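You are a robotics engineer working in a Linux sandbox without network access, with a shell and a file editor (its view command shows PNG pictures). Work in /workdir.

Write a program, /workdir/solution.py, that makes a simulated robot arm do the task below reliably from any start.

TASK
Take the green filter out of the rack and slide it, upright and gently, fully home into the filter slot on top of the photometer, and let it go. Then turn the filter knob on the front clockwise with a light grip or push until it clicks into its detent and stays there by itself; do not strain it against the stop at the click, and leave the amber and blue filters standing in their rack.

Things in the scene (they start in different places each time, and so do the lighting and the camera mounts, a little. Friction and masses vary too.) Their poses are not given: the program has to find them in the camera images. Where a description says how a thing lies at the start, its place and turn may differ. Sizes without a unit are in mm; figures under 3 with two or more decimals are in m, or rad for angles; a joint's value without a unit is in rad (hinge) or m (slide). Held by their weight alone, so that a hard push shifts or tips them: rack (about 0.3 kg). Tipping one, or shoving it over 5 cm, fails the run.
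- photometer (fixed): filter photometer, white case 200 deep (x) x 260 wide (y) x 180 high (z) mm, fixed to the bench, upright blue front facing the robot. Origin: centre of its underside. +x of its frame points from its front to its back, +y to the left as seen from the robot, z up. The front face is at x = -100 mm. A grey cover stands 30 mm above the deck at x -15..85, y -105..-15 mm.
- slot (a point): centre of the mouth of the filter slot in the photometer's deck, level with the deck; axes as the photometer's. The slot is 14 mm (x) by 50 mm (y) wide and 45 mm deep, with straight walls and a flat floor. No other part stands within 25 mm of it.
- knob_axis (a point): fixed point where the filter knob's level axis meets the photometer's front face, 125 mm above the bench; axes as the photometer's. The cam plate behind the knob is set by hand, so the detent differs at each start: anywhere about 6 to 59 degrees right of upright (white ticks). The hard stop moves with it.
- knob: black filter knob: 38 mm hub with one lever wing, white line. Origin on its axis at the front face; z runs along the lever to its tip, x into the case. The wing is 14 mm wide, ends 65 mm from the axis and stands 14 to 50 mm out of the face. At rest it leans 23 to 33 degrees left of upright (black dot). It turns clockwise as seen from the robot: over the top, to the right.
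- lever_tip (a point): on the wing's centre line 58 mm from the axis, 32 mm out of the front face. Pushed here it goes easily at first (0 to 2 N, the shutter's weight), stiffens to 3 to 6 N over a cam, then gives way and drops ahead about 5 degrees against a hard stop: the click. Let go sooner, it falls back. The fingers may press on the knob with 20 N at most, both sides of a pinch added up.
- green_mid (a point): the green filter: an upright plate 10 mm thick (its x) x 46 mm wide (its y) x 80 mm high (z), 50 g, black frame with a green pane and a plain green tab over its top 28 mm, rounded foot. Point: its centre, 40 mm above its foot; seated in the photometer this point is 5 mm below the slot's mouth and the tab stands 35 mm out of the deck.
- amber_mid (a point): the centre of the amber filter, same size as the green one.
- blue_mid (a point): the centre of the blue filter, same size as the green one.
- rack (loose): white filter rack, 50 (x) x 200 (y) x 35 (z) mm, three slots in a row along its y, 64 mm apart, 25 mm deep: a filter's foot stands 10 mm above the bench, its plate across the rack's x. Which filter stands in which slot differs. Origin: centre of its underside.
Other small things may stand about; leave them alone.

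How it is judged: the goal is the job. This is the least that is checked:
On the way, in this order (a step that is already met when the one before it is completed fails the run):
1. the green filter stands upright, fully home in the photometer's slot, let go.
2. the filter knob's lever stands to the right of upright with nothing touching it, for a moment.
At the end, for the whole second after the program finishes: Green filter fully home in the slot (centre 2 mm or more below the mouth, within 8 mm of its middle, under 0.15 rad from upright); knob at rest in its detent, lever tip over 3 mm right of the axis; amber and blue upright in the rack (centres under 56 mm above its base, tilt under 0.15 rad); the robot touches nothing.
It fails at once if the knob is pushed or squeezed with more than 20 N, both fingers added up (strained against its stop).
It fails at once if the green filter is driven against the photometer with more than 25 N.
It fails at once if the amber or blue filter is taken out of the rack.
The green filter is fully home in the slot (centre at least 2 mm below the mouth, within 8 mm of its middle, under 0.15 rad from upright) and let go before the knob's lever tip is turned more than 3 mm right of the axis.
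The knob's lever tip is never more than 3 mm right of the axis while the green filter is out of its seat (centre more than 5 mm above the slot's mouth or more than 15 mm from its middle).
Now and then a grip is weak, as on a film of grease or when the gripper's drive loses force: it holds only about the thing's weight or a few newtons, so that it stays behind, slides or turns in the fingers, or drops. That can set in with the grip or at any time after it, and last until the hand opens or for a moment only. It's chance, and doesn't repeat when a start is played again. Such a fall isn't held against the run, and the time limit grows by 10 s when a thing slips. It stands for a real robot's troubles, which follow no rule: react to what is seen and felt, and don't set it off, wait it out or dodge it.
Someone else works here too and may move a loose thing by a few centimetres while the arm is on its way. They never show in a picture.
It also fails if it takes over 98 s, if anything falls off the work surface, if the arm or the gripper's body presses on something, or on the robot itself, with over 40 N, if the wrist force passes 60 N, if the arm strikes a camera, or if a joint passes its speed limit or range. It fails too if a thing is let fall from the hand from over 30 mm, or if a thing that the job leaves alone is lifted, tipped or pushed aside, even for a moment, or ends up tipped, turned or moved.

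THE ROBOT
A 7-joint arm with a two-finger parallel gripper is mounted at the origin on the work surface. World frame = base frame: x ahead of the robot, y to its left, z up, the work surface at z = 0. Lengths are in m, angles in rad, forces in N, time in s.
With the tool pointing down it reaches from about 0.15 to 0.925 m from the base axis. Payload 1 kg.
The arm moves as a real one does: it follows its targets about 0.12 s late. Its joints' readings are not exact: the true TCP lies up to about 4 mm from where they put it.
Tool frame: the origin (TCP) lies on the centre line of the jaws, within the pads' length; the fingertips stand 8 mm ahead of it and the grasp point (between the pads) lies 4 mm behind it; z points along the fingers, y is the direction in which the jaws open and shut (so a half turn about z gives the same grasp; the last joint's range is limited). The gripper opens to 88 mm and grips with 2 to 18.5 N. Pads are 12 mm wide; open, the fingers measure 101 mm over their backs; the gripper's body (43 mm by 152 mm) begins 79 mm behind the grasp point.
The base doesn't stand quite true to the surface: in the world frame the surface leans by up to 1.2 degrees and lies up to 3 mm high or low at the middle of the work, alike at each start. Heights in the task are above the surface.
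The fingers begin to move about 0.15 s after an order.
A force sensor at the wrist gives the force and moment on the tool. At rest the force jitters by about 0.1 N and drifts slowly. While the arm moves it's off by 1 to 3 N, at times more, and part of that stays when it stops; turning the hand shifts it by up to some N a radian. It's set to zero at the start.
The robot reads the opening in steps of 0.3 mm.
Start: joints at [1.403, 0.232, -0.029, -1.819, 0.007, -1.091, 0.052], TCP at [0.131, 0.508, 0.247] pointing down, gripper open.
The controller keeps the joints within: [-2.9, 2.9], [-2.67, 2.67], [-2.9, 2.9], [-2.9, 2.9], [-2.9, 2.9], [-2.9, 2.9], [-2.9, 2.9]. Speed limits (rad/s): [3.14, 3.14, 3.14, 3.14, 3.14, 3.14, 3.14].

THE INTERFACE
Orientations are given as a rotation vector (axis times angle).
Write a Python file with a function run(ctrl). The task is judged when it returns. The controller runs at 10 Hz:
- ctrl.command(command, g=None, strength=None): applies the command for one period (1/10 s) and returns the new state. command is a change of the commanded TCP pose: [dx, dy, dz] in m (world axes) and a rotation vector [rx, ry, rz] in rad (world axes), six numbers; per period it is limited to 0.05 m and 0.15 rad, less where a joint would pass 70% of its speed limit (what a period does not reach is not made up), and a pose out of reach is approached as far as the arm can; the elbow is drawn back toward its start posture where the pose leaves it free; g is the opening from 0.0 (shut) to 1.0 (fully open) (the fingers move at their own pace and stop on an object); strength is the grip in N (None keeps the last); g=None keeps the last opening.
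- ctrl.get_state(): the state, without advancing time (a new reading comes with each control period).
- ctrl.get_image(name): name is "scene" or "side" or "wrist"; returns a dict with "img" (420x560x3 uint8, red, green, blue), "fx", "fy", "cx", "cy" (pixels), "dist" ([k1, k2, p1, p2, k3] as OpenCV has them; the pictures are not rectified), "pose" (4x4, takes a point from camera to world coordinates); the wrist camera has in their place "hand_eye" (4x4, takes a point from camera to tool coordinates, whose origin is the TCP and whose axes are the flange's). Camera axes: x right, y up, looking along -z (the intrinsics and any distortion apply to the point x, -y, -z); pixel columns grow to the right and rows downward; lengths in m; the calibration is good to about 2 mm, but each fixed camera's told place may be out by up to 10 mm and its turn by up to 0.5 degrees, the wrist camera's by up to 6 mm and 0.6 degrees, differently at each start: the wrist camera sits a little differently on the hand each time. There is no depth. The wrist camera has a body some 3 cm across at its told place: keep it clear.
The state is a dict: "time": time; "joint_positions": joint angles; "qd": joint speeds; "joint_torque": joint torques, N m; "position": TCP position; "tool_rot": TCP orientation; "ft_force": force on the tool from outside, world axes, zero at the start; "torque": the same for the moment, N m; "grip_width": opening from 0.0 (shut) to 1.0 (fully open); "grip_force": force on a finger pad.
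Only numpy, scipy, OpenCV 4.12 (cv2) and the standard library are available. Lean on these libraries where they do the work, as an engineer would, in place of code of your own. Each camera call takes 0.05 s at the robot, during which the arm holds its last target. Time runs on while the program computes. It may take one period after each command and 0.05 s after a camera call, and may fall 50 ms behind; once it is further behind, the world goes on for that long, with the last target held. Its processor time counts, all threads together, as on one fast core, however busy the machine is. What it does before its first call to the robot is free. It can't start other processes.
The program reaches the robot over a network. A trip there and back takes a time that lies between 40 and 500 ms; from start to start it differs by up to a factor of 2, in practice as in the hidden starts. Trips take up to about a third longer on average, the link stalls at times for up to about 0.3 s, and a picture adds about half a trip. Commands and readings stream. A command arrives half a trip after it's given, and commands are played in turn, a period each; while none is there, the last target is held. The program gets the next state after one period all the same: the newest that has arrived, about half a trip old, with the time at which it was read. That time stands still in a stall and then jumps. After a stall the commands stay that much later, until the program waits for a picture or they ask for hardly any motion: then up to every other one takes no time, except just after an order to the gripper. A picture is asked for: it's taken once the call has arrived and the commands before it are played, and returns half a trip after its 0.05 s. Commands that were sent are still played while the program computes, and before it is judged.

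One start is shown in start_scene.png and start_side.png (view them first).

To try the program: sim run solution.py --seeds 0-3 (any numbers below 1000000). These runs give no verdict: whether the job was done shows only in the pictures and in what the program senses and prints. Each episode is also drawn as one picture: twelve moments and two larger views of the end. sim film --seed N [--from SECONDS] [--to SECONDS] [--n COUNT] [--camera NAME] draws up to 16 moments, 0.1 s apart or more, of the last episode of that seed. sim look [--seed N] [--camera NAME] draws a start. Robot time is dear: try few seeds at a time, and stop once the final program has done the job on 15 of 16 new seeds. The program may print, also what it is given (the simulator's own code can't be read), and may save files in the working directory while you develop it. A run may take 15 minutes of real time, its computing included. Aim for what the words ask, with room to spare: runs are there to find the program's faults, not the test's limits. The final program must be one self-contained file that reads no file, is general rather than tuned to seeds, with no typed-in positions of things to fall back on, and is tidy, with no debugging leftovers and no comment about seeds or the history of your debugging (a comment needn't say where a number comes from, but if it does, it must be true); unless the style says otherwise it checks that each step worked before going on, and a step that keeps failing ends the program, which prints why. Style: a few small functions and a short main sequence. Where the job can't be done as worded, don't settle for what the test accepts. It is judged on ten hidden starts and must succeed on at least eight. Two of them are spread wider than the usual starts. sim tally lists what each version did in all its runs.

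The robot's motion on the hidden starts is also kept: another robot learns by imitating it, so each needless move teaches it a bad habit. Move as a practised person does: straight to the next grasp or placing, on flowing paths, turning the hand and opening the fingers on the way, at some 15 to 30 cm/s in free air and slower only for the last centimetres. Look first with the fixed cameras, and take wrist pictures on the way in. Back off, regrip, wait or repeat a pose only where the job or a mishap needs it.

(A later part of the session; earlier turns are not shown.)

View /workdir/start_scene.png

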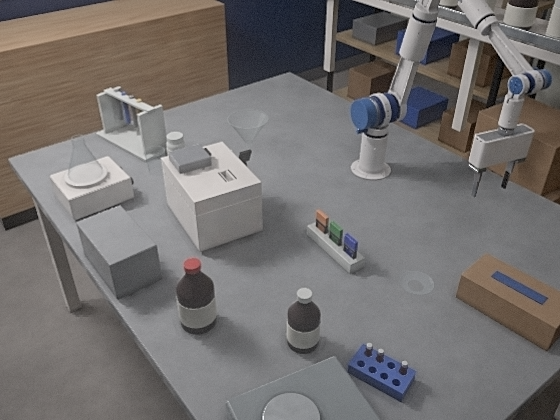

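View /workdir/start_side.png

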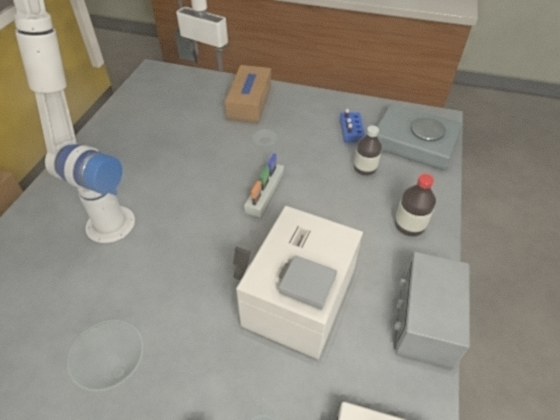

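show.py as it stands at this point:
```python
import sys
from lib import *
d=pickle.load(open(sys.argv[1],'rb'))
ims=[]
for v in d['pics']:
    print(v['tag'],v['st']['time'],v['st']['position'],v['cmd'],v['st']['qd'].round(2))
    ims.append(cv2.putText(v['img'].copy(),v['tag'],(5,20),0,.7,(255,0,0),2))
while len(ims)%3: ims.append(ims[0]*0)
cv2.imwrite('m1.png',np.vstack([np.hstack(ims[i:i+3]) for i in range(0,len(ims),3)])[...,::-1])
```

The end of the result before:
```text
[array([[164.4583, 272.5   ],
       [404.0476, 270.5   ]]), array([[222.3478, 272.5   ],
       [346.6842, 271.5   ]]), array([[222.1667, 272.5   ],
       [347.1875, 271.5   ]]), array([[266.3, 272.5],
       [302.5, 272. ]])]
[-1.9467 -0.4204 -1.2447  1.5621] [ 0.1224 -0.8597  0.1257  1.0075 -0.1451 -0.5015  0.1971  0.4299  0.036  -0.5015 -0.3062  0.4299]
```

```bash
cd /workdir; cat > core.py <<'E'
import itertools

import cv2
import numpy as np
from scipy.ndimage import map_coordinates
from scipy.optimize import least_squares
from scipy.spatial.transform import Rotation

DT = 0.1
UP = np.array([0.0, 0.0, 1.0])
DECK = 0.18
SLOT = np.array([-0.030, 0.055, 0.0])
KNOB = np.array([-0.132, -0.064, -0.055])
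TAB_TOP = 0.09
PAD_TIPS = np.array([[0.006, -0.0455, 0.007], [0.006, 0.0455, 0.007]])
HUES = [(48, 85, 60), (4, 22, 85), (108, 132, 75)]

class Failure(Exception):
    pass

def rz(angle):
    return Rotation.from_rotvec(angle * UP).as_matrix()

def project(view, points):
    q = (points - view["pose"][:3, 3]) @ view["pose"][:3, :3]
    xy = q[..., :2] * [-1, 1] / q[..., 2:]
    xy = xy * (1 + view["dist"][0] * (xy ** 2).sum(-1, keepdims=True))
    return xy * [view["fx"], view["fy"]] + [view["cx"], view["cy"]]

def on_plane(view, pixels, z):
    K = np.array([[view["fx"], 0, view["cx"]], [0, view["fy"], view["cy"]], [0, 0, 1]])
    xy = cv2.undistortPoints(np.array(pixels, float).reshape(-1, 1, 2), K, view["dist"])[:, 0]
    rays = np.c_[xy[:, 0], -xy[:, 1], -np.ones(len(xy))] @ view["pose"][:3, :3].T
    eye = view["pose"][:3, 3]
    return eye + rays * (z - eye[2]) / rays[:, 2:]

def blobs(view, hue, smallest, largest):
    hsv = cv2.cvtColor(cv2.GaussianBlur(view["img"], (3, 3), 0), cv2.COLOR_RGB2HSV)
    mask = cv2.inRange(hsv, (hue[0], hue[2], 45), (hue[1], 255, 255))
    count, labels, stats, _ = cv2.connectedComponentsWithStats(mask)
    return [np.argwhere(labels == i)[:, ::-1] for i in range(1, count) if smallest < stats[i, 4] < largest]

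def find_rack(view):
    spots = [[on_plane(view, b.mean(0), TAB_TOP - 0.018)[0] for b in blobs(view, hue, 15, 600)] for hue in HUES]
    best, found = 0.045, None
    for row in itertools.product(*spots):
        a, b, c = sorted(row, key=lambda p: p[1])
        misfit = np.linalg.norm(a + c - 2 * b) + abs(np.linalg.norm(c - a) - 0.128)
        if misfit < best:
            best, found = misfit, (row[0], np.arctan2(a[0] - c[0], c[1] - a[1]))
    return found

def slopes(image, soft):
    g = np.dstack(np.gradient(cv2.GaussianBlur(image.astype("f4"), (0, 0), 1)))
    return g / (np.linalg.norm(g, axis=2, keepdims=True) + soft)

def find_photometer(view):
    step, half = 0.005, 37
    grid = np.stack(np.meshgrid(np.arange(0.2, 1.0, step), np.arange(-0.6, 0.4, step), [DECK]), -1)[:, :, 0]
    plan = cv2.remap(view["img"].min(2), project(view, grid).astype("f4"), None, cv2.INTER_LINEAR, borderMode=cv2.BORDER_REPLICATE)
    plan = slopes(plan, 4)
    patch = grid[:2 * half + 1, :2 * half + 1] - grid[half, half]
    best, found = 0.3, None
    for yaw in np.radians(np.arange(-40, 41, 2)):
        xy = (patch @ rz(yaw))[..., :2]
        deck = (abs(xy) - [0.1, 0.13]).max(2)
        cover = (abs(xy - [0.035, -0.052]) - 0.05).max(2)
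        model = slopes(np.clip(0.5 - np.maximum(deck, -cover) / step, 0, 1), 1)
        scores = cv2.matchTemplate(plan, model / np.linalg.norm(model, axis=2).sum(), cv2.TM_CCORR)
        _, score, _, (i, j) = cv2.minMaxLoc(scores)
        if score > best:
            best, found = score, (grid[j + half, i + half] + rz(yaw) @ SLOT, yaw)
    return found

def mount_error(view):
    view = {**view, "pose": view["hand_eye"]}
    grey = cv2.GaussianBlur(view["img"].max(2), (3, 3), 0)
    tips = []
    for u, v in project(view, PAD_TIPS).astype(int):
        window = grey[v - 30:v + 60, u - 45:u + 45]
        dark = window < (np.percentile(window, 2) + np.median(window)) / 2 - 5
        _, labels, stats, _ = cv2.connectedComponentsWithStats(dark.astype("u1"))
        rows, cols = np.nonzero(labels == 1 + stats[1:, 4].argmax())
        tips.append([u - 45 + cols[rows < rows.min() + 3].mean(), v - 30.5 + rows.min()])
    return least_squares(lambda d: (project(view, PAD_TIPS - d) - tips).ravel(), np.zeros(3)).x

def find_tab(view, near, yaw, z):
    tabs = [[on_plane(view, b, z) for b in blobs(view, hue, 300, 20000)] for hue in HUES]
    tabs = [min(t, key=lambda p: np.linalg.norm(p.mean(0) - near)) for t in tabs if t]
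    green = tabs[0]
    row = np.vstack([t for t in tabs if np.linalg.norm(t.mean(0) - green.mean(0)) < 0.15])
    yaw = -np.arctan(np.polyfit(row[:, 1], row[:, 0], 1)[0])
    local = green @ rz(yaw)
    far = np.percentile(local[:, 1], 0.5)
    top = local[local[:, 1] < far + 0.04]
    return rz(yaw) @ [np.median(top[:, 0]), far + 0.023, z], yaw

def outline(x0, x1, y0, y1):
    corners = np.array([(x0, y0, 0), (x1, y0, 0), (x1, y1, 0), (x0, y1, 0)])
    return list(zip(corners, np.roll(corners, -1, 0)))

def fit_edges(view, edges, pose, reaches):
    grey = view["img"].min(2).astype("f4")
    points = np.vstack([np.linspace(a, b, 14)[1:-1] for a, b in edges])
    ahead = points + np.repeat([(b - a) / 100 for a, b in edges], 12, 0)
    def place(pose, points):
        return project(view, points @ rz(pose[3]).T + pose[:3])
    for reach in reaches:
        uv = place(pose, points)
        normal = (place(pose, ahead) - uv)[:, ::-1] * [1, -1]
        normal /= np.linalg.norm(normal, axis=1, keepdims=True)
        offsets = np.arange(-reach - 1, reach + 1.1, 0.25)
        rays = uv[:, None] + offsets[:, None] * normal[:, None]
        profile = map_coordinates(grey, [rays[..., 1], rays[..., 0]], order=1, cval=np.nan)
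        rise = np.nan_to_num(profile[:, 8:] - profile[:, :-8])
        hits = uv + normal * offsets[4:-4][rise.argmax(1), None]
        seen = rise.max(1) > 15
        fit = least_squares(lambda p: ((place(p, points) - hits) * normal).sum(1) * seen, pose, loss="cauchy", x_scale=1e-3)
        pose = fit.x
    return pose, np.mean(seen & (abs(fit.fun) < 1.5))

def find_slot(view, slot, yaw):
    deck = [(a - SLOT, b - SLOT) for a, b in outline(-0.1, 0.1, -0.13, 0.13)[1:]]
    lines = [(b, a) for x in (-0.0155, 0.0155) for a, b in outline(x - 0.002, x + 0.002, -0.028, 0.028)]
    pose, _ = fit_edges(view, deck, np.r_[slot, yaw], (45, 12, 4))
    pose, share = fit_edges(view, deck + lines, pose, (4, 2))
    print('slot', pose, share, slot, yaw)
    return pose[:3], pose[3]

class Arm:
    def __init__(self, ctrl):
        self.ctrl = ctrl
        self.state = ctrl.get_state()
        self.target = np.array(self.state["position"])
        x_axis = Rotation.from_rotvec(self.state["tool_rot"]).apply([1, 0, 0])
        self.yaw = np.arctan2(-x_axis[0], x_axis[1])
        self.mount = mount_error(ctrl.get_image("wrist"))

    def step(self, target, yaw=None, **grip):
        yaw = self.yaw if yaw is None else yaw
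        self.state = self.ctrl.command(np.r_[target - self.target, 0, 0, yaw - self.yaw], **grip)
        self.target, self.yaw = np.array(target), yaw

    def wait(self, periods, **grip):
        for _ in range(periods):
            self.step(self.target, **grip)

    def move(self, *legs, yaw=None, **grip):
        path = [self.target]
        for point, speed in legs:
            steps = int(np.ceil(np.linalg.norm(point - path[-1]) / speed / DT))
            path.extend(np.linspace(path[-1], point, steps + 1)[1:])
        window = np.array([1, 2, 3, 2, 1]) / 9
        path = self.target + np.cumsum(np.transpose([np.convolve(d, window) for d in np.diff(path, axis=0).T]), 0)
        share = (1 - np.cos(np.linspace(0, np.pi, len(path) + 1)[1:])) / 2
        for point, angle in zip(path, self.yaw + share * (0 if yaw is None else yaw - self.yaw)):
            self.step(point, angle, **grip)

    def look(self):
        view = self.ctrl.get_image("wrist")
        self.state = self.ctrl.get_state()
        tool = np.eye(4)
        tool[:3, :3] = Rotation.from_rotvec(self.state["tool_rot"]).as_matrix()
        tool[:3, 3] = self.state["position"] + tool[:3, :3] @ self.mount
        return {**view, "pose": tool @ view["hand_eye"]}
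E
cat > ex_main.py <<'E'
def finger_path(t):
    r=0.052 if t>0 else 0.052+0.006*min(1,-t/.3)
    return np.array([0,-r*np.sin(t)+0.007*(np.cos(t) if t>0 else 1)+0.006, 0.052*np.cos(t)+0.007*np.sin(t)+0.008])
def run(ctrl):
    a=Arm(ctrl); print('mount',a.mount)
    tab,yaw=find_rack(ctrl.get_image('scene')); slot,sy=find_photometer(ctrl.get_image('side'))
    a.move((np.r_[tab[:2],.16],.25),yaw=yaw,g=.45)
    tab,yaw=find_tab(a.look(),tab,yaw,TAB_TOP); print(tab,yaw)
    a.move((tab+.02*UP,.12),yaw=yaw)
    tab,yaw=find_tab(a.look(),tab,yaw,TAB_TOP); print(tab,yaw)
    a.move((tab-.014*UP,.08),yaw=yaw); a.look()
    a.wait(7,g=0,strength=10); a.look()
    a.move((tab+.03*UP,.1)); a.look()
    a.move((tab+.1*UP,.2),(slot+rz(sy)@[0,.12,.1],.25),(slot+.09*UP,.22),yaw=sy)
    slot,sy=find_slot(a.look(),slot,sy)
    a.move((slot+.07*UP,.08),yaw=sy); a.look()
    f0=a.state['ft_force']
    while (a.state['ft_force']-f0)[2]<5 and a.target[2]>slot[2]+.01:
        a.step(a.target-UP*(.002 if a.target[2]>slot[2]+.03 else .0007))
    a.wait(4); a.look(); print('seat',a.state['position']-slot)
    a.wait(5,g=.4)
    a.move((slot+.06*UP,.15)); a.look()
    ax=slot+rz(sy)@(KNOB-SLOT); P=lambda t:ax+rz(sy)@finger_path(np.radians(t))
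    a.move((P(-48)+.06*UP,.2),g=0); a.look(); a.move((P(-48),.1)); a.look()
    a.wait(3); f0=a.state['ft_force']
    t=-48
    while t<66 and np.linalg.norm(a.state['ft_force']-f0)<9:
        t+=1.2 if t<-10 else .6; a.step(P(t))
    print('end',t,ax.tolist(),sy); a.wait(3); a.look()
    a.move((P(t-15),.05)); a.look(); a.move((a.target+.05*UP,.15)); a.look(); ctrl.get_image('side')
E
cat > wrap.py <<'E'

import pickle as _pk, os as _os
np.set_printoptions(precision=4,suppress=True,linewidth=150)
_run=run
class _Rec:
    def __init__(s,c): s.c=c; s.log=[]; s.pics=[]; s.cmd=np.r_[c.get_state()['position'],0,0,0]
    def command(s,d,**k):
        st=s.c.command(d,**k); s.cmd=s.cmd+d; s.log.append((s.cmd,k,st)); return st
    def get_state(s): return s.c.get_state()
    def get_image(s,n):
        v=s.c.get_image(n); s.pics.append({**v,'tag':'%s %.1f'%(n,s.c.get_state()['time']),'st':s.c.get_state(),'cmd':s.cmd,'i':len(s.log)}); return v
def run(c):
    r=_Rec(c)
    try: _run(r)
    finally:
        name='d/r%06d.pk'%int(abs([p for p in r.pics if 'pose' in p][0]['pose'][0,3])*1e8%1e6)
        _pk.dump(dict(log=r.log,pics=r.pics),open(name,'wb')); print(name)
E
cat > show.py <<'E'
import sys,pickle,cv2,numpy as np
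d=pickle.load(open(sys.argv[1],'rb'))
pics=d['pics'][int(sys.argv[2]) if len(sys.argv)>2 else 0:]
ims=[cv2.putText(v['img'].copy(),v['tag'],(5,20),0,.7,(255,0,0),2) for v in pics]
n=3 if len(ims)<10 else 4
while len(ims)%n: ims.append(ims[0]*0)
cv2.imwrite('m1.png',np.vstack([np.hstack(ims[i:i+n]) for i in range(0,len(ims),n)])[...,::-1])
E
cat > tr.py <<'E'
import sys,pickle,numpy as np
np.set_printoptions(precision=1,suppress=True,linewidth=170,floatmode='fixed')
d=pickle.load(open(sys.argv[1],'rb'))
for c,k,s in d['log']:
    if float(sys.argv[2])<=s['time']<=float(sys.argv[3]): print('%.2f'%s['time'],c[:3]*1e3,(s['position']-c[:3])*1e3,s['ft_force'],'w%.1f g%.1f'%(s['grip_width']*88,s['grip_force']),(s['torque']*100).round(),k or '')
E
cat core.py ex_main.py wrap.py > ex.py; sim run ex.py --seeds 4 | tee o.txt; f=$(grep -o 'd/r.*pk' o.txt); python3 show.py $f 3;  python3 tr.py $f 6 99
```

View /workdir/m1.png

```text
seed 4: ran (26.86 s, 0.12 s of it while the program computed)
  peaks (forces smoothed over 0.04 s; joint_speed as a share of its limit): {'wrist_N': 13.09, 'joint_speed': 0.24}
  printed:
    mount [-0.0021 -0.0004 -0.0021]
    [0.5282 0.2482 0.09  ] 0.12457543034576846
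    [0.526  0.2499 0.09  ] 0.12026854984033593
    slot [ 0.6651 -0.1151  0.1788 -0.0086] 0.9545454545454546 [ 0.6619 -0.119   0.18  ] -0.03490658503988659
    seat [0.003  0.0024 0.0669]
    end 13.200000000000015 [0.562069982602613, -0.23322332443070432, 0.12384181418134158] -0.008581959184777246
    d/r741870.pk
seed 4 drawn, picture: /workdir/pics/film_8_4.png
1 run
6.01 [526.0 249.9  76.0] [ 0.2  0.1 -0.1] [ 0.2 -0.1  1.6] w10.0 g10.0 [ 2.0  1.0 -0.0] {'g': 0, 'strength': 10}
6.10 [526.0 249.9  76.0] [ 0.2  0.1 -0.1] [-0.2  0.0  2.0] w10.0 g10.0 [-3.0  9.0  1.0] {'g': 0, 'strength': 10}
6.20 [526.0 249.9  76.0] [ 0.2  0.1 -0.0] [0.3 0.0 1.5] w10.0 g10.0 [ 1.0  2.0 -0.0] {'g': 0, 'strength': 10}
6.49 [526.0 249.9  77.0] [ 0.0  0.0 -1.0] [ 0.6 -0.0  0.2] w10.0 g10.0 [ 1.0 -5.0  1.0] 
6.59 [526.0 249.9  79.9] [-0.1 -0.1 -3.8] [ 0.1  0.0 -0.7] w10.0 g10.0 [-2.0 -1.0 -0.0] 
6.69 [526.0 249.9  85.8] [-0.5 -0.2 -8.5] [ 0.4 -0.2 -0.8] w10.0 g10.0 [-1.0 -2.0  1.0] 
6.78 [526.0 249.9  93.6] [ -1.1  -0.6 -13.5] [ 0.5 -0.1 -1.5] w10.0 g10.0 [  1.0 -12.0   0.0] 
6.88 [526.0 249.9 102.4] [ -1.0  -0.6 -16.3] [ 0.5  0.3 -0.8] w10.0 g10.0 [ 1.0 -2.0  1.0] 
6.98 [526.0 249.9 110.2] [ -0.6  -0.3 -16.1] [ 1.3 -0.1 -0.6] w10.0 g10.0 [-0.0 -0.0 -0.0] 
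7.08 [526.0 249.9 116.1] [ -0.1  -0.0 -13.2] [ 0.3 -0.1 -1.2] w10.0 g10.0 [-1.0 -2.0  1.0] 
7.18 [526.0 249.9 119.0] [ 0.1  0.1 -8.4] [ 0.5 -0.3 -0.6] w10.0 g10.0 [ 0.0 -2.0  1.0] 
7.29 [526.0 249.9 120.0] [ 0.2  0.1 -3.5] [ 0.7 -0.2 -0.3] w10.0 g10.0 [ 1.0 -2.0  0.0] 
7.56 [526.0 249.9 121.9] [-0.0  0.0 -1.8] [ 0.2 -0.0 -0.8] w10.0 g10.0 [-0.0 -1.0  1.0] 
7.66 [526.0 249.9 127.8] [-0.1 -0.1 -7.3] [ 0.3  0.2 -0.6] w10.0 g10.0 [-1.0 -1.0  1.0] 
7.76 [526.0 249.9 139.4] [ -0.3  -0.1 -16.5] [ 0.6 -0.4 -0.9] w10.0 g10.0 [-0.0 -2.0  1.0] 
7.86 [526.0 249.9 155.0] [ -0.4  -0.2 -25.6] [ 0.6  0.2 -0.7] w10.0 g10.0 [-0.0 -1.0  1.0] 
7.96 [527.3 247.6 171.4] [ -1.5   2.2 -30.2] [-0.1  1.0 -0.8] w10.0 g10.0 [ 1.0 -0.0 -0.0] 
8.06 [531.2 240.7 185.6] [ -4.7   8.9 -29.1] [ 0.7 -0.3 -0.7] w10.0 g10.0 [-0.0 -1.0  1.0] 
8.16 [539.0 226.8 196.4] [-10.8  20.6 -24.0] [ 0.7 -1.3 -0.5] w10.0 g10.0 [ 3.0 -0.0  1.0] 
8.27 [549.4 208.4 205.0] [-16.6  31.9 -17.7] [ 0.1  0.6 -0.1] w10.0 g10.0 [ 4.0  1.0 -0.0] 
8.36 [561.1 187.7 212.5] [-21.0  39.6 -15.4] [-0.2  1.2 -0.5] w10.0 g10.0 [3.0 0.0 0.0] 
8.46 [572.7 166.9 220.0] [-22.3  41.1 -14.4] [-1.0  0.7 -0.4] w10.0 g10.0 [ 2.0 -1.0 -0.0] 
8.56 [584.4 146.2 227.5] [-22.6  41.1 -14.0] [-1.1 -0.1 -1.2] w10.0 g10.0 [-0.0 -1.0 -1.0] 
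8.66 [596.1 125.4 235.0] [-22.6  40.9 -13.0] [ 0.9 -0.4 -0.3] w10.0 g10.0 [-1.0 -1.0 -1.0] 
8.77 [607.8 104.7 242.5] [-21.6  39.1 -12.0] [ 0.9  0.5 -0.9] w10.0 g10.0 [ 0.0 -1.0  2.0] 
8.87 [619.4  83.9 250.0] [-21.7  39.1 -12.0] [ 0.1 -0.0 -0.6] w10.0 g10.0 [-1.0 -1.0  0.0] 
8.97 [631.1  63.2 257.5] [-21.8  39.0 -12.0] [ 2.0  0.5 -0.8] w10.0 g10.0 [0.0 1.0 0.0] 
9.06 [642.8  42.4 265.0] [-22.8  40.7 -12.6] [-0.0  0.1  0.3] w10.0 g10.0 [ 0.0 -0.0 -1.0] 
9.16 [653.1  21.8 271.5] [-21.5  40.6 -11.6] [ 0.1 -0.2  0.0] w10.0 g10.0 [-1.0 -1.0  1.0] 
9.26 [660.6   1.3 275.9] [-17.6  40.4  -8.8] [ 0.9 -0.7 -0.4] w10.0 g10.0 [ 0.0 -1.0 -1.0] 
9.36 [664.1 -19.0 277.3] [-11.0  39.6  -3.9] [ 0.9 -0.1  0.3] w10.0 g10.0 [ 1.0 -2.0 -1.0] 
9.46 [664.7 -39.0 276.7] [-4.5 38.9  0.9] [ 0.4 -0.1  0.2] w10.0 g10.0 [ 0.0 -4.0 -0.0] 
9.57 [664.0 -59.0 275.0] [-0.0 37.1  4.0] [-0.0 -0.3  0.2] w10.0 g10.0 [ 0.0 -1.0  1.0] 
9.66 [663.3 -79.0 273.3] [ 1.4 39.0  5.1] [ 0.4 -0.4  0.1] w10.0 g10.0 [ 1.0 -2.0  1.0] 
9.77 [662.7 -96.8 271.9] [ 1.0 35.2  4.5] [-0.1 -0.0  0.2] w10.0 g10.0 [ 1.0 -1.0  1.0] 
9.86 [ 662.2 -110.1  270.7] [ 0.9 31.3  3.7] [-0.5 -0.6  0.1] w10.0 g10.0 [-2.0  0.0 -0.0] 
9.96 [ 662.0 -116.8  270.2] [ 0.6 21.1  2.5] [-0.4 -1.2 -0.4] w10.0 g10.0 [-1.0 -1.0  0.0] 
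10.06 [ 661.9 -119.0  270.0] [-0.0  9.5  1.5] [-0.4 -0.5 -0.9] w10.0 g10.0 [-2.0  0.0  0.0] 
10.33 [ 662.1 -118.8  269.2] [-0.1 -0.0  1.2] [-0.2 -0.2 -0.6] w10.0 g10.0 [-0.0 -0.0  0.0] 
10.44 [ 662.4 -118.4  266.9] [-0.1 -0.1  3.5] [-0.1  0.0 -0.6] w10.0 g10.0 [-0.0 -0.0  2.0] 
10.53 [ 663.1 -117.5  262.2] [ 0.1 -0.8  8.0] [-0.1 -0.2 -0.5] w10.0 g10.0 [-0.0 -1.0 -0.0] 
10.63 [ 663.9 -116.5  256.7] [-0.2 -1.4 11.1] [-0.3 -0.4 -0.7] w10.0 g10.0 [-0.0 -0.0  1.0] 
10.73 [ 664.6 -115.7  252.0] [-0.7 -1.5 10.7] [ 0.1 -0.8 -0.9] w10.0 g10.0 [-0.0 -1.0 -0.0] 
10.84 [ 665.0 -115.2  249.6] [-0.7 -1.0  7.0] [ 0.2 -0.5 -0.8] w10.0 g10.0 [-0.0  0.0 -1.0] 
10.94 [ 665.1 -115.1  248.8] [-0.4 -0.4  3.4] [ 0.4  0.1 -0.6] w10.0 g10.0 [-1.0 -1.0  1.0] 
11.22 [ 665.1 -115.1  246.8] [ 0.2 -0.0  2.5] [ 0.2 -0.2 -0.4] w10.0 g10.0 [-1.0 -1.0  1.0] 
11.32 [ 665.1 -115.1  244.8] [ 0.3 -0.1  4.0] [ 0.0 -0.1 -0.6] w10.0 g10.0 [-0.0  0.0  1.0] 
11.41 [ 665.1 -115.1  242.8] [0.3 0.1 5.0] [-0.6  0.8  2.8] w10.0 g10.0 [ 6.0 13.0 -3.0] 
11.51 [ 665.1 -115.1  240.8] [1.0 0.2 6.7] [-1.0  1.4  6.8] w10.0 g10.0 [13.0 36.0 -4.0] 
11.61 [ 665.1 -115.1  240.8] [1.8 0.8 6.1] [-1.7  2.0  8.9] w10.0 g10.0 [28.0 39.0 -4.0] 
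11.71 [ 665.1 -115.1  240.8] [2.4 1.7 5.4] [-1.1  2.8  9.6] w10.0 g10.0 [40.0 36.0 -5.0] 
11.81 [ 665.1 -115.1  240.8] [2.6 2.1 5.1] [-1.5  2.8 11.1] w10.0 g10.0 [41.0 44.0 -2.0] 
11.91 [ 665.1 -115.1  240.8] [2.8 2.2 5.0] [-2.2  3.0 11.8] w10.0 g10.0 [44.0 53.0 -1.0] 
12.20 [ 665.1 -115.1  240.8] [3.0 2.4 4.9] [-2.2  3.2 12.4] w10.0 g10.0 [46.0 59.0  1.0] {'g': 0.4}
12.30 [ 665.1 -115.1  240.8] [3.0 2.4 4.9] [-2.3  3.1 12.4] w10.0 g10.0 [46.0 59.0  0.0] {'g': 0.4}
12.39 [ 665.1 -115.1  240.8] [2.0 1.4 2.5] [-0.1 -0.4  0.8] w15.3 g0.0 [ 1.0 -0.0 -0.0] {'g': 0.4}
12.49 [ 665.1 -115.1  240.8] [-0.2  0.1 -0.2] [-0.0 -0.4 -0.3] w30.6 g0.0 [-0.0  1.0 -1.0] {'g': 0.4}
12.60 [ 665.1 -115.1  240.8] [-0.2 -0.3 -0.4] [ 0.2 -0.0 -0.1] w34.6 g0.0 [ 1.0 -0.0  1.0] {'g': 0.4}
12.69 [ 665.1 -115.1  240.6] [-0.0 -0.3 -0.2] [ 0.3 -0.0  0.1] w35.2 g0.0 [-1.0 -0.0  0.0] 
12.80 [ 665.1 -115.1  240.2] [ 0.2 -0.2  0.2] [ 0.3 -0.2 -0.0] w35.2 g0.0 [ 2.0 -1.0  1.0] 
12.90 [ 665.1 -115.1  239.5] [ 0.1 -0.1  0.7] [ 0.2 -0.1  0.1] w35.2 g0.0 [-0.0 -0.0  1.0] 
13.00 [ 665.1 -115.1  239.1] [-0.0 -0.0  0.6] [ 0.2 -0.0  0.2] w35.2 g0.0 [-0.0 -1.0  1.0] 
13.10 [ 665.1 -115.1  238.8] [0.0 0.0 0.4] [ 0.1  0.0 -0.0] w35.2 g0.0 [ 0.0 -2.0 -0.0] 
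13.38 [ 663.5 -116.1  238.6] [1.7 1.0 0.4] [-0.0  0.1  0.2] w35.2 g0.0 [ 1.0  0.0 -0.0] {'g': 0}
13.47 [ 658.6 -119.0  237.7] [6.4 3.8 1.3] [0.3 0.1 0.2] w35.2 g0.0 [-0.0 -1.0  0.0] {'g': 0}
13.57 [ 648.8 -124.9  236.1] [14.4  8.7  2.6] [ 0.1  0.2 -0.2] w29.9 g0.0 [ 1.0 -3.0  0.0] {'g': 0}
13.68 [ 635.8 -132.8  233.9] [22.5 14.0  3.9] [-0.2  0.7  0.3] w13.3 g0.0 [-1.0 -2.0 -2.0] {'g': 0}
13.78 [ 621.1 -141.7  231.4] [28.0 18.4  4.7] [-0.2  0.1 -0.3] w2.0 g0.0 [ 1.0 -2.0  0.0] {'g': 0}
13.88 [ 606.5 -150.5  228.9] [29.8 19.0  5.2] [ 0.2  0.1 -0.8] w0.3 g0.0 [ 1.0 -0.0 -0.0] {'g': 0}
13.97 [ 591.8 -159.4  226.4] [30.1 18.9  5.5] [-0.1  0.9  1.0] w0.3 g0.0 [-1.0 -1.0  1.0] {'g': 0}
14.08 [ 578.8 -167.3  224.2] [27.3 17.1  5.1] [ 1.2  1.5 -0.5] w0.3 g0.0 [-1.0  0.0  1.0] {'g': 0}
14.18 [ 569.1 -173.2  222.5] [22.7 14.3  4.4] [ 0.3 -0.3  0.4] w0.3 g0.0 [-2.0 -1.0 -0.0] {'g': 0}
14.28 [ 564.2 -176.1  221.7] [14.9  9.5  3.1] [-0.3 -0.5 -0.6] w0.3 g0.0 [-1.0  1.0 -0.0] {'g': 0}
14.38 [ 562.6 -177.1  221.4] [7.8 4.9 2.0] [-0.2 -0.3  0.2] w0.3 g0.0 [ 0.0  1.0 -1.0] {'g': 0}
14.66 [ 562.6 -177.1  220.3] [0.5 0.3 1.5] [ 0.3 -0.1  0.2] w0.3 g0.0 [ 0.0 -1.0  0.0] 
14.77 [ 562.6 -177.1  217.0] [0.4 0.2 4.6] [ 0.4 -0.2  0.0] w0.3 g0.0 [-1.0 -1.0 -0.0] 
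14.86 [ 562.6 -177.1  210.3] [ 0.3 -0.2 10.5] [ 0.2 -0.2  0.0] w0.3 g0.0 [ 0.0 -1.0  0.0] 
14.97 [ 562.6 -177.1  201.4] [ 0.1 -0.9 16.0] [-0.1  0.1  0.1] w0.3 g0.0 [-0.0 -1.0  1.0] 
15.06 [ 562.6 -177.1  191.4] [-0.1 -0.9 19.5] [-0.1 -0.2 -0.0] w0.3 g0.0 [-1.0 -1.0 -1.0] 
15.17 [ 562.6 -177.1  181.4] [-0.1 -0.4 19.8] [ 0.2 -0.3 -0.4] w0.3 g0.0 [ 0.0 -0.0  1.0] 
15.26 [ 562.6 -177.1  172.5] [-0.0 -0.2 19.7] [ 0.6 -0.4  0.6] w0.3 g0.0 [-1.0 -1.0 -0.0] 
15.37 [ 562.6 -177.1  165.9] [-0.1 -0.1 15.6] [ 0.8 -0.7  0.1] w0.3 g0.0 [-0.0 -0.0  0.0] 
15.46 [ 562.6 -177.1  162.5] [-0.1  0.0 10.9] [-0.4  0.2  0.4] w0.3 g0.0 [ 2.0 -1.0 -0.0] 
15.56 [ 562.6 -177.1  161.4] [-0.2  0.1  5.5] [ 0.0 -0.5 -0.2] w0.3 g0.0 [-0.0 -2.0 -0.0] 
15.84 [ 562.6 -177.1  161.4] [0.2 0.0 0.6] [-0.2 -0.0  0.2] w0.3 g0.0 [ 1.0 -0.0 -1.0] 
15.94 [ 562.6 -177.1  161.4] [ 0.2 -0.0  0.6] [ 0.1 -0.2  0.3] w0.3 g0.0 [-1.0  1.0 -0.0] 
16.03 [ 562.6 -177.1  161.4] [0.2 0.0 0.5] [ 0.1 -0.1  0.2] w0.3 g0.0 [-1.0 -3.0  1.0] 
16.14 [ 562.5 -177.9  162.3] [ 0.2  0.9 -0.5] [-0.1 -0.1  0.1] w0.3 g0.0 [-0.0 -0.0  0.0] 
16.24 [ 562.5 -178.8  163.2] [ 0.2  1.5 -1.4] [-0.1  0.0  0.2] w0.3 g0.0 [ 1.0 -0.0 -1.0] 
16.33 [ 562.5 -179.6  164.1] [-0.4  1.9 -2.3] [ 0.2 -0.2 -0.0] w0.3 g0.0 [ 1.0 -0.0 -1.0] 
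16.44 [ 562.5 -180.5  165.0] [-1.0  1.9 -3.0] [-0.0 -0.1  0.1] w0.3 g0.0 [ 0.0  0.0 -2.0] 
16.53 [ 562.5 -181.4  165.8] [-0.7  2.0 -2.8] [ 0.1 -0.3 -0.0] w0.3 g0.0 [-0.0 -1.0  0.0] 
16.63 [ 562.5 -182.3  166.6] [-0.3  1.9 -2.2] [ 0.6 -0.3  0.1] w0.3 g0.0 [-1.0 -1.0  0.0] 
16.73 [ 562.5 -183.3  167.4] [-0.1  1.9 -1.7] [ 0.1  0.0 -0.1] w0.3 g0.0 [ 0.0 -1.0  0.0] 
16.83 [ 562.5 -184.2  168.2] [ 0.0  1.9 -1.5] [-0.0 -0.1  0.2] w0.3 g0.0 [-0.0 -1.0 -1.0] 
16.94 [ 562.5 -185.2  169.0] [ 0.1  1.9 -1.3] [0.1 0.1 0.2] w0.3 g0.0 [ 1.0 -1.0 -1.0] 
17.04 [ 562.5 -186.1  169.8] [ 0.1  2.0 -1.2] [0.2 0.2 0.3] w0.3 g0.0 [ 2.0  1.0 -1.0] 
17.13 [ 562.5 -187.1  170.5] [ 0.1  2.1 -1.2] [-0.0 -0.2  0.1] w0.3 g0.0 [ 1.0 -1.0  1.0] 
17.23 [ 562.5 -188.1  171.3] [ 0.1  2.1 -1.2] [ 0.2 -0.2  0.1] w0.3 g0.0 [-1.0 -1.0 -1.0] 
17.34 [ 562.4 -189.1  172.0] [ 0.1  2.0 -1.1] [0.1 0.1 0.1] w0.3 g0.0 [-1.0 -1.0  1.0] 
17.44 [ 562.4 -190.2  172.7] [ 0.1  2.1 -1.0] [ 0.2  0.0 -0.1] w0.3 g0.0 [-1.0 -1.0 -1.0] 
17.54 [ 562.4 -191.2  173.4] [ 0.1  2.1 -1.0] [0.1 0.2 0.1] w0.3 g0.0 [ 0.0 -1.0  1.0] 
17.63 [ 562.4 -192.3  174.0] [ 0.1  2.2 -1.0] [ 0.2 -0.3 -0.0] w0.3 g0.0 [ 1.0 -1.0  0.0] 
17.73 [ 562.4 -193.4  174.7] [ 0.1  2.2 -1.0] [ 0.5 -0.0  0.2] w0.3 g0.0 [-0.0  0.0  0.0] 
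17.84 [ 562.4 -194.4  175.3] [ 0.1  2.3 -1.0] [ 0.1  0.2 -0.2] w0.3 g0.1 [ 5.0 -1.0  0.0] 
17.93 [ 562.4 -195.5  175.9] [ 0.1  2.5 -1.0] [ 0.2  0.5 -0.1] w0.3 g0.1 [ 4.0 -2.0  1.0] 
18.03 [ 562.4 -196.6  176.5] [ 0.1  2.4 -0.9] [0.2 0.2 0.0] w0.3 g0.1 [ 2.0 -2.0 -1.0] 
18.13 [ 562.4 -197.7  177.1] [ 0.1  2.4 -0.8] [ 0.3  0.1 -0.0] w0.3 g0.1 [ 3.0 -2.0 -1.0] 
18.23 [ 562.4 -198.9  177.6] [ 0.1  2.3 -0.8] [ 0.5  0.0 -0.2] w0.3 g0.1 [ 2.0 -2.0  0.0] 
18.33 [ 562.4 -200.0  178.1] [ 0.1  2.3 -0.7] [ 0.4 -0.1 -0.5] w0.3 g0.1 [ 2.0 -2.0 -1.0] 
18.44 [ 562.3 -201.2  178.6] [ 0.1  2.3 -0.6] [ 0.3 -0.1 -0.0] w0.3 g0.1 [ 1.0 -2.0 -1.0] 
18.54 [ 562.3 -202.3  179.1] [ 0.1  2.3 -0.6] [ 0.2  0.3 -0.1] w0.3 g0.1 [ 4.0 -1.0  1.0] 
18.63 [ 562.3 -203.5  179.6] [ 0.1  2.5 -0.6] [ 0.1  0.3 -0.0] w0.3 g0.1 [ 3.0 -1.0  1.0] 
18.73 [ 562.3 -204.8  180.0] [ 0.1  2.7 -0.6] [ 0.2  0.2 -0.4] w0.3 g0.2 [ 7.0 -1.0  0.0] 
18.83 [ 562.3 -206.0  180.5] [ 0.1  2.8 -0.5] [ 0.3  0.3 -0.4] w0.3 g0.2 [ 7.0  0.0 -1.0] 
18.93 [ 562.3 -207.3  180.9] [ 0.1  2.8 -0.3] [ 0.2  0.3 -0.2] w0.3 g0.2 [ 7.0 -2.0 -1.0] 
19.04 [ 562.3 -208.5  181.3] [ 0.1  2.5 -0.1] [ 0.1  0.3 -0.2] w0.3 g0.2 [ 5.0 -1.0 -0.0] 
19.13 [ 562.3 -209.8  181.6] [0.1 2.5 0.1] [ 0.1  0.4 -0.7] w0.3 g0.2 [5.0 0.0 0.0] 
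19.23 [ 562.3 -211.0  181.9] [0.2 2.5 0.3] [ 0.0  0.6 -0.3] w0.3 g0.2 [ 5.0 -1.0 -0.0] 
19.33 [ 562.3 -211.6  182.1] [0.2 2.0 0.6] [ 0.3  0.2 -0.3] w0.3 g0.3 [11.0 -2.0 -1.0] 
19.44 [ 562.3 -212.2  182.3] [0.2 1.7 0.6] [-0.5  1.0  0.2] w0.3 g0.5 [18.0  3.0 -2.0] 
19.54 [ 562.2 -212.8  182.4] [0.2 1.7 0.5] [-0.5  1.5  0.8] w0.3 g0.7 [25.0  9.0 -2.0] 
19.63 [ 562.2 -213.4  182.6] [0.2 1.9 0.4] [-0.6  1.6  1.4] w0.3 g0.9 [30.0 14.0  0.0] 
19.74 [ 562.2 -214.0  182.7] [0.2 1.9 0.4] [-1.0  2.1  1.6] w0.3 g1.1 [36.0 19.0 -2.0] 
19.84 [ 562.2 -214.6  182.8] [0.2 1.9 0.3] [-1.2  2.6  2.1] w0.3 g1.3 [44.0 24.0 -2.0] 
19.93 [ 562.2 -215.2  183.0] [0.2 2.0 0.3] [-1.4  3.1  2.5] w0.3 g1.5 [50.0 26.0 -3.0] 
20.03 [ 562.2 -215.7  183.1] [0.2 2.1 0.2] [-1.3  3.4  2.8] w0.3 g1.7 [57.0 31.0 -1.0] 
20.14 [ 562.2 -216.3  183.2] [0.2 2.1 0.2] [-1.5  4.1  3.1] w0.3 g1.9 [65.0 32.0 -4.0] 
20.23 [ 562.2 -216.9  183.3] [0.2 2.1 0.2] [-1.7  4.3  3.4] w0.3 g2.1 [71.0 35.0 -3.0] 
20.34 [ 562.2 -217.4  183.4] [0.2 2.1 0.2] [-2.1  4.5  3.5] w0.3 g2.3 [80.0 38.0 -5.0] 
20.44 [ 562.2 -218.0  183.5] [0.2 2.2 0.1] [-1.9  5.1  3.5] w0.3 g2.5 [88.0 39.0 -4.0] 
20.54 [ 562.2 -218.6  183.6] [0.2 2.5 0.1] [-2.1  5.1  3.5] w0.3 g2.6 [92.0 42.0 -4.0] 
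20.64 [ 562.2 -219.1  183.7] [0.2 2.8 0.0] [-2.0  5.6  3.6] w0.3 g2.7 [98.0 41.0 -3.0] 
20.73 [ 562.2 -219.7  183.8] [ 0.2  3.0 -0.0] [-2.2  5.6  3.6] w0.3 g2.8 [103.0  42.0  -3.0] 
20.83 [ 562.2 -220.2  183.8] [ 0.3  3.2 -0.1] [-2.2  5.7  3.5] w0.3 g2.9 [105.0  44.0  -3.0] 
20.93 [ 562.2 -220.8  183.9] [ 0.3  3.4 -0.1] [-2.3  5.8  3.5] w0.3 g3.0 [107.0  45.0  -4.0] 
21.03 [ 562.2 -221.3  184.0] [ 0.3  3.4 -0.1] [-2.5  5.8  3.5] w0.3 g2.9 [104.0  42.0  -2.0] 
21.13 [ 562.2 -221.9  184.0] [ 0.3  3.2 -0.1] [-2.3  5.6  3.4] w0.3 g2.8 [97.0 40.0 -4.0] 
21.23 [ 562.2 -222.4  184.1] [ 0.3  2.6 -0.1] [-1.6  4.3  2.6] w0.3 g2.2 [78.0 31.0 -2.0] 
21.34 [ 562.2 -223.0  184.1] [0.3 1.2 0.0] [-0.5  1.4  0.5] w0.3 g0.6 [21.0  9.0 -1.0] 
21.43 [ 562.2 -223.5  184.2] [ 0.5 -0.1  0.1] [ 0.1 -0.1  0.2] w0.3 g0.0 [-1.0 -1.0  0.0] 
21.53 [ 562.1 -224.1  184.2] [ 0.4 -0.3  0.2] [ 0.0 -0.1 -0.0] w0.3 g0.0 [ 1.0 -0.0  1.0] 
21.63 [ 562.1 -224.6  184.2] [ 0.2 -0.0  0.2] [0.1 0.0 0.1] w0.3 g0.0 [1.0 0.0 1.0] 
21.74 [ 562.1 -225.1  184.3] [0.1 0.3 0.3] [0.0 0.2 0.1] w0.3 g0.0 [-1.0 -1.0  1.0] 
21.84 [ 562.1 -225.7  184.3] [0.0 0.5 0.4] [-0.0  0.2  0.2] w0.3 g0.0 [ 0.0 -2.0 -0.0] 
21.94 [ 562.1 -226.2  184.3] [-0.0  0.6  0.3] [0.0 0.0 0.4] w0.3 g0.0 [-1.0 -2.0  1.0] 
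22.04 [ 562.1 -226.8  184.3] [-0.1  0.6  0.3] [0.3 0.3 0.1] w0.3 g0.0 [ 0.0 -1.0  0.0] 
22.13 [ 562.1 -227.3  184.3] [-0.1  0.6  0.4] [0.1 0.4 0.0] w0.3 g0.2 [ 6.0 -2.0 -0.0] 
22.24 [ 562.1 -227.9  184.3] [-0.1  1.1  0.3] [0.3 1.2 0.2] w0.3 g0.5 [19.0  0.0 -1.0] 
22.34 [ 562.1 -228.4  184.3] [-0.1  1.6  0.3] [-0.1  1.6  0.5] w0.3 g0.8 [29.0  7.0 -1.0] 
22.44 [ 562.1 -229.0  184.3] [-0.0  2.0  0.3] [-0.7  2.5  1.0] w0.3 g1.2 [42.0 14.0 -0.0] 
22.53 [ 562.1 -229.5  184.3] [-0.0  2.5  0.3] [-1.0  3.4  1.6] w0.3 g1.7 [58.0 24.0 -2.0] 
22.63 [ 562.1 -230.1  184.2] [0.0 2.9 0.3] [-1.8  4.2  2.5] w0.3 g2.3 [77.0 35.0 -2.0] 
22.73 [ 562.1 -230.6  184.2] [0.1 3.3 0.3] [-2.2  5.4  3.3] w0.3 g3.0 [100.0  44.0  -2.0] 
22.83 [ 562.1 -231.2  184.2] [0.1 3.8 0.3] [-2.7  5.9  3.6] w0.3 g3.3 [110.0  50.0  -3.0] 
22.94 [ 562.1 -231.7  184.1] [0.1 4.3 0.4] [-2.8  6.5  3.9] w0.3 g3.7 [122.0  58.0  -2.0] 
23.04 [ 562.1 -232.3  184.1] [0.1 4.8 0.4] [-3.2  7.4  4.6] w0.3 g4.0 [133.0  64.0  -3.0] 
23.13 [ 562.1 -232.3  184.1] [0.1 4.8 0.4] [-3.6  7.9  5.1] w0.3 g4.3 [142.0  69.0  -3.0] 
23.23 [ 562.1 -232.3  184.1] [0.1 4.7 0.4] [-3.8  8.2  5.4] w0.3 g4.5 [147.0  74.0  -3.0] 
23.33 [ 562.1 -232.3  184.1] [0.1 4.7 0.4] [-3.7  8.1  5.6] w0.3 g4.6 [150.0  74.0  -3.0] 
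23.61 [ 562.1 -231.8  184.0] [0.1 4.2 0.4] [-4.0  8.1  5.7] w0.3 g4.6 [148.0  77.0  -4.0] 
23.71 [ 562.1 -230.3  184.0] [0.1 2.7 0.4] [-4.1  7.9  5.7] w0.3 g4.5 [146.0  78.0  -3.0] 
23.81 [ 562.1 -227.2  183.9] [ 0.1 -0.3  0.5] [-4.2  7.7  5.7] w0.3 g4.4 [142.0  80.0  -2.0] 
23.92 [ 562.2 -223.6  183.8] [ 0.1 -3.7  0.6] [-4.2  6.0  5.6] w0.3 g3.6 [113.0  82.0  -3.0] 
24.02 [ 562.2 -220.6  183.7] [ 0.6 -6.3  0.4] [-1.7  2.4  2.1] w0.3 g1.3 [41.0 36.0 -2.0] 
24.12 [ 562.2 -219.1  183.6] [ 1.2 -6.4  0.1] [ 0.4 -0.2  0.1] w0.3 g0.0 [-2.0 -1.0 -0.0] 
24.21 [ 562.2 -218.6  183.6] [ 0.7 -4.4  0.0] [ 0.1 -0.1 -0.0] w0.3 g0.0 [ 0.0 -1.0 -1.0] 
24.48 [ 562.2 -218.6  185.0] [ 0.2 -0.7 -1.0] [ 0.3 -0.1 -0.1] w0.3 g0.0 [-2.0 -0.0 -0.0] 
24.58 [ 562.2 -218.6  189.2] [ 0.3 -0.4 -5.0] [-0.1  0.1 -0.1] w0.3 g0.0 [-1.0 -0.0  1.0] 
24.68 [ 562.2 -218.6  197.5] [ -0.7   0.1 -12.2] [ 0.3  0.3 -0.5] w0.3 g0.0 [-0.0 -1.0 -0.0] 
24.78 [ 562.2 -218.6  208.6] [ -1.2   0.3 -18.9] [ 0.4 -0.1 -0.1] w0.3 g0.0 [-1.0 -2.0 -1.0] 
24.89 [ 562.2 -218.6  219.7] [ -0.6   0.1 -20.5] [ 0.0 -0.4 -0.1] w0.3 g0.0 [-1.0 -1.0 -1.0] 
24.99 [ 562.2 -218.6  228.0] [ -0.2  -0.1 -17.6] [ 0.2 -0.8  0.2] w0.3 g0.0 [-1.0 -0.0  1.0] 
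25.09 [ 562.2 -218.6  232.2] [  0.1  -0.3 -11.2] [ 0.3 -0.8  0.1] w0.3 g0.0 [-1.0 -1.0  1.0] 
25.18 [ 562.2 -218.6  233.6] [ 0.2 -0.3 -5.4] [0.2 0.1 0.0] w0.3 g0.0 [-0.0 -1.0  0.0]
```

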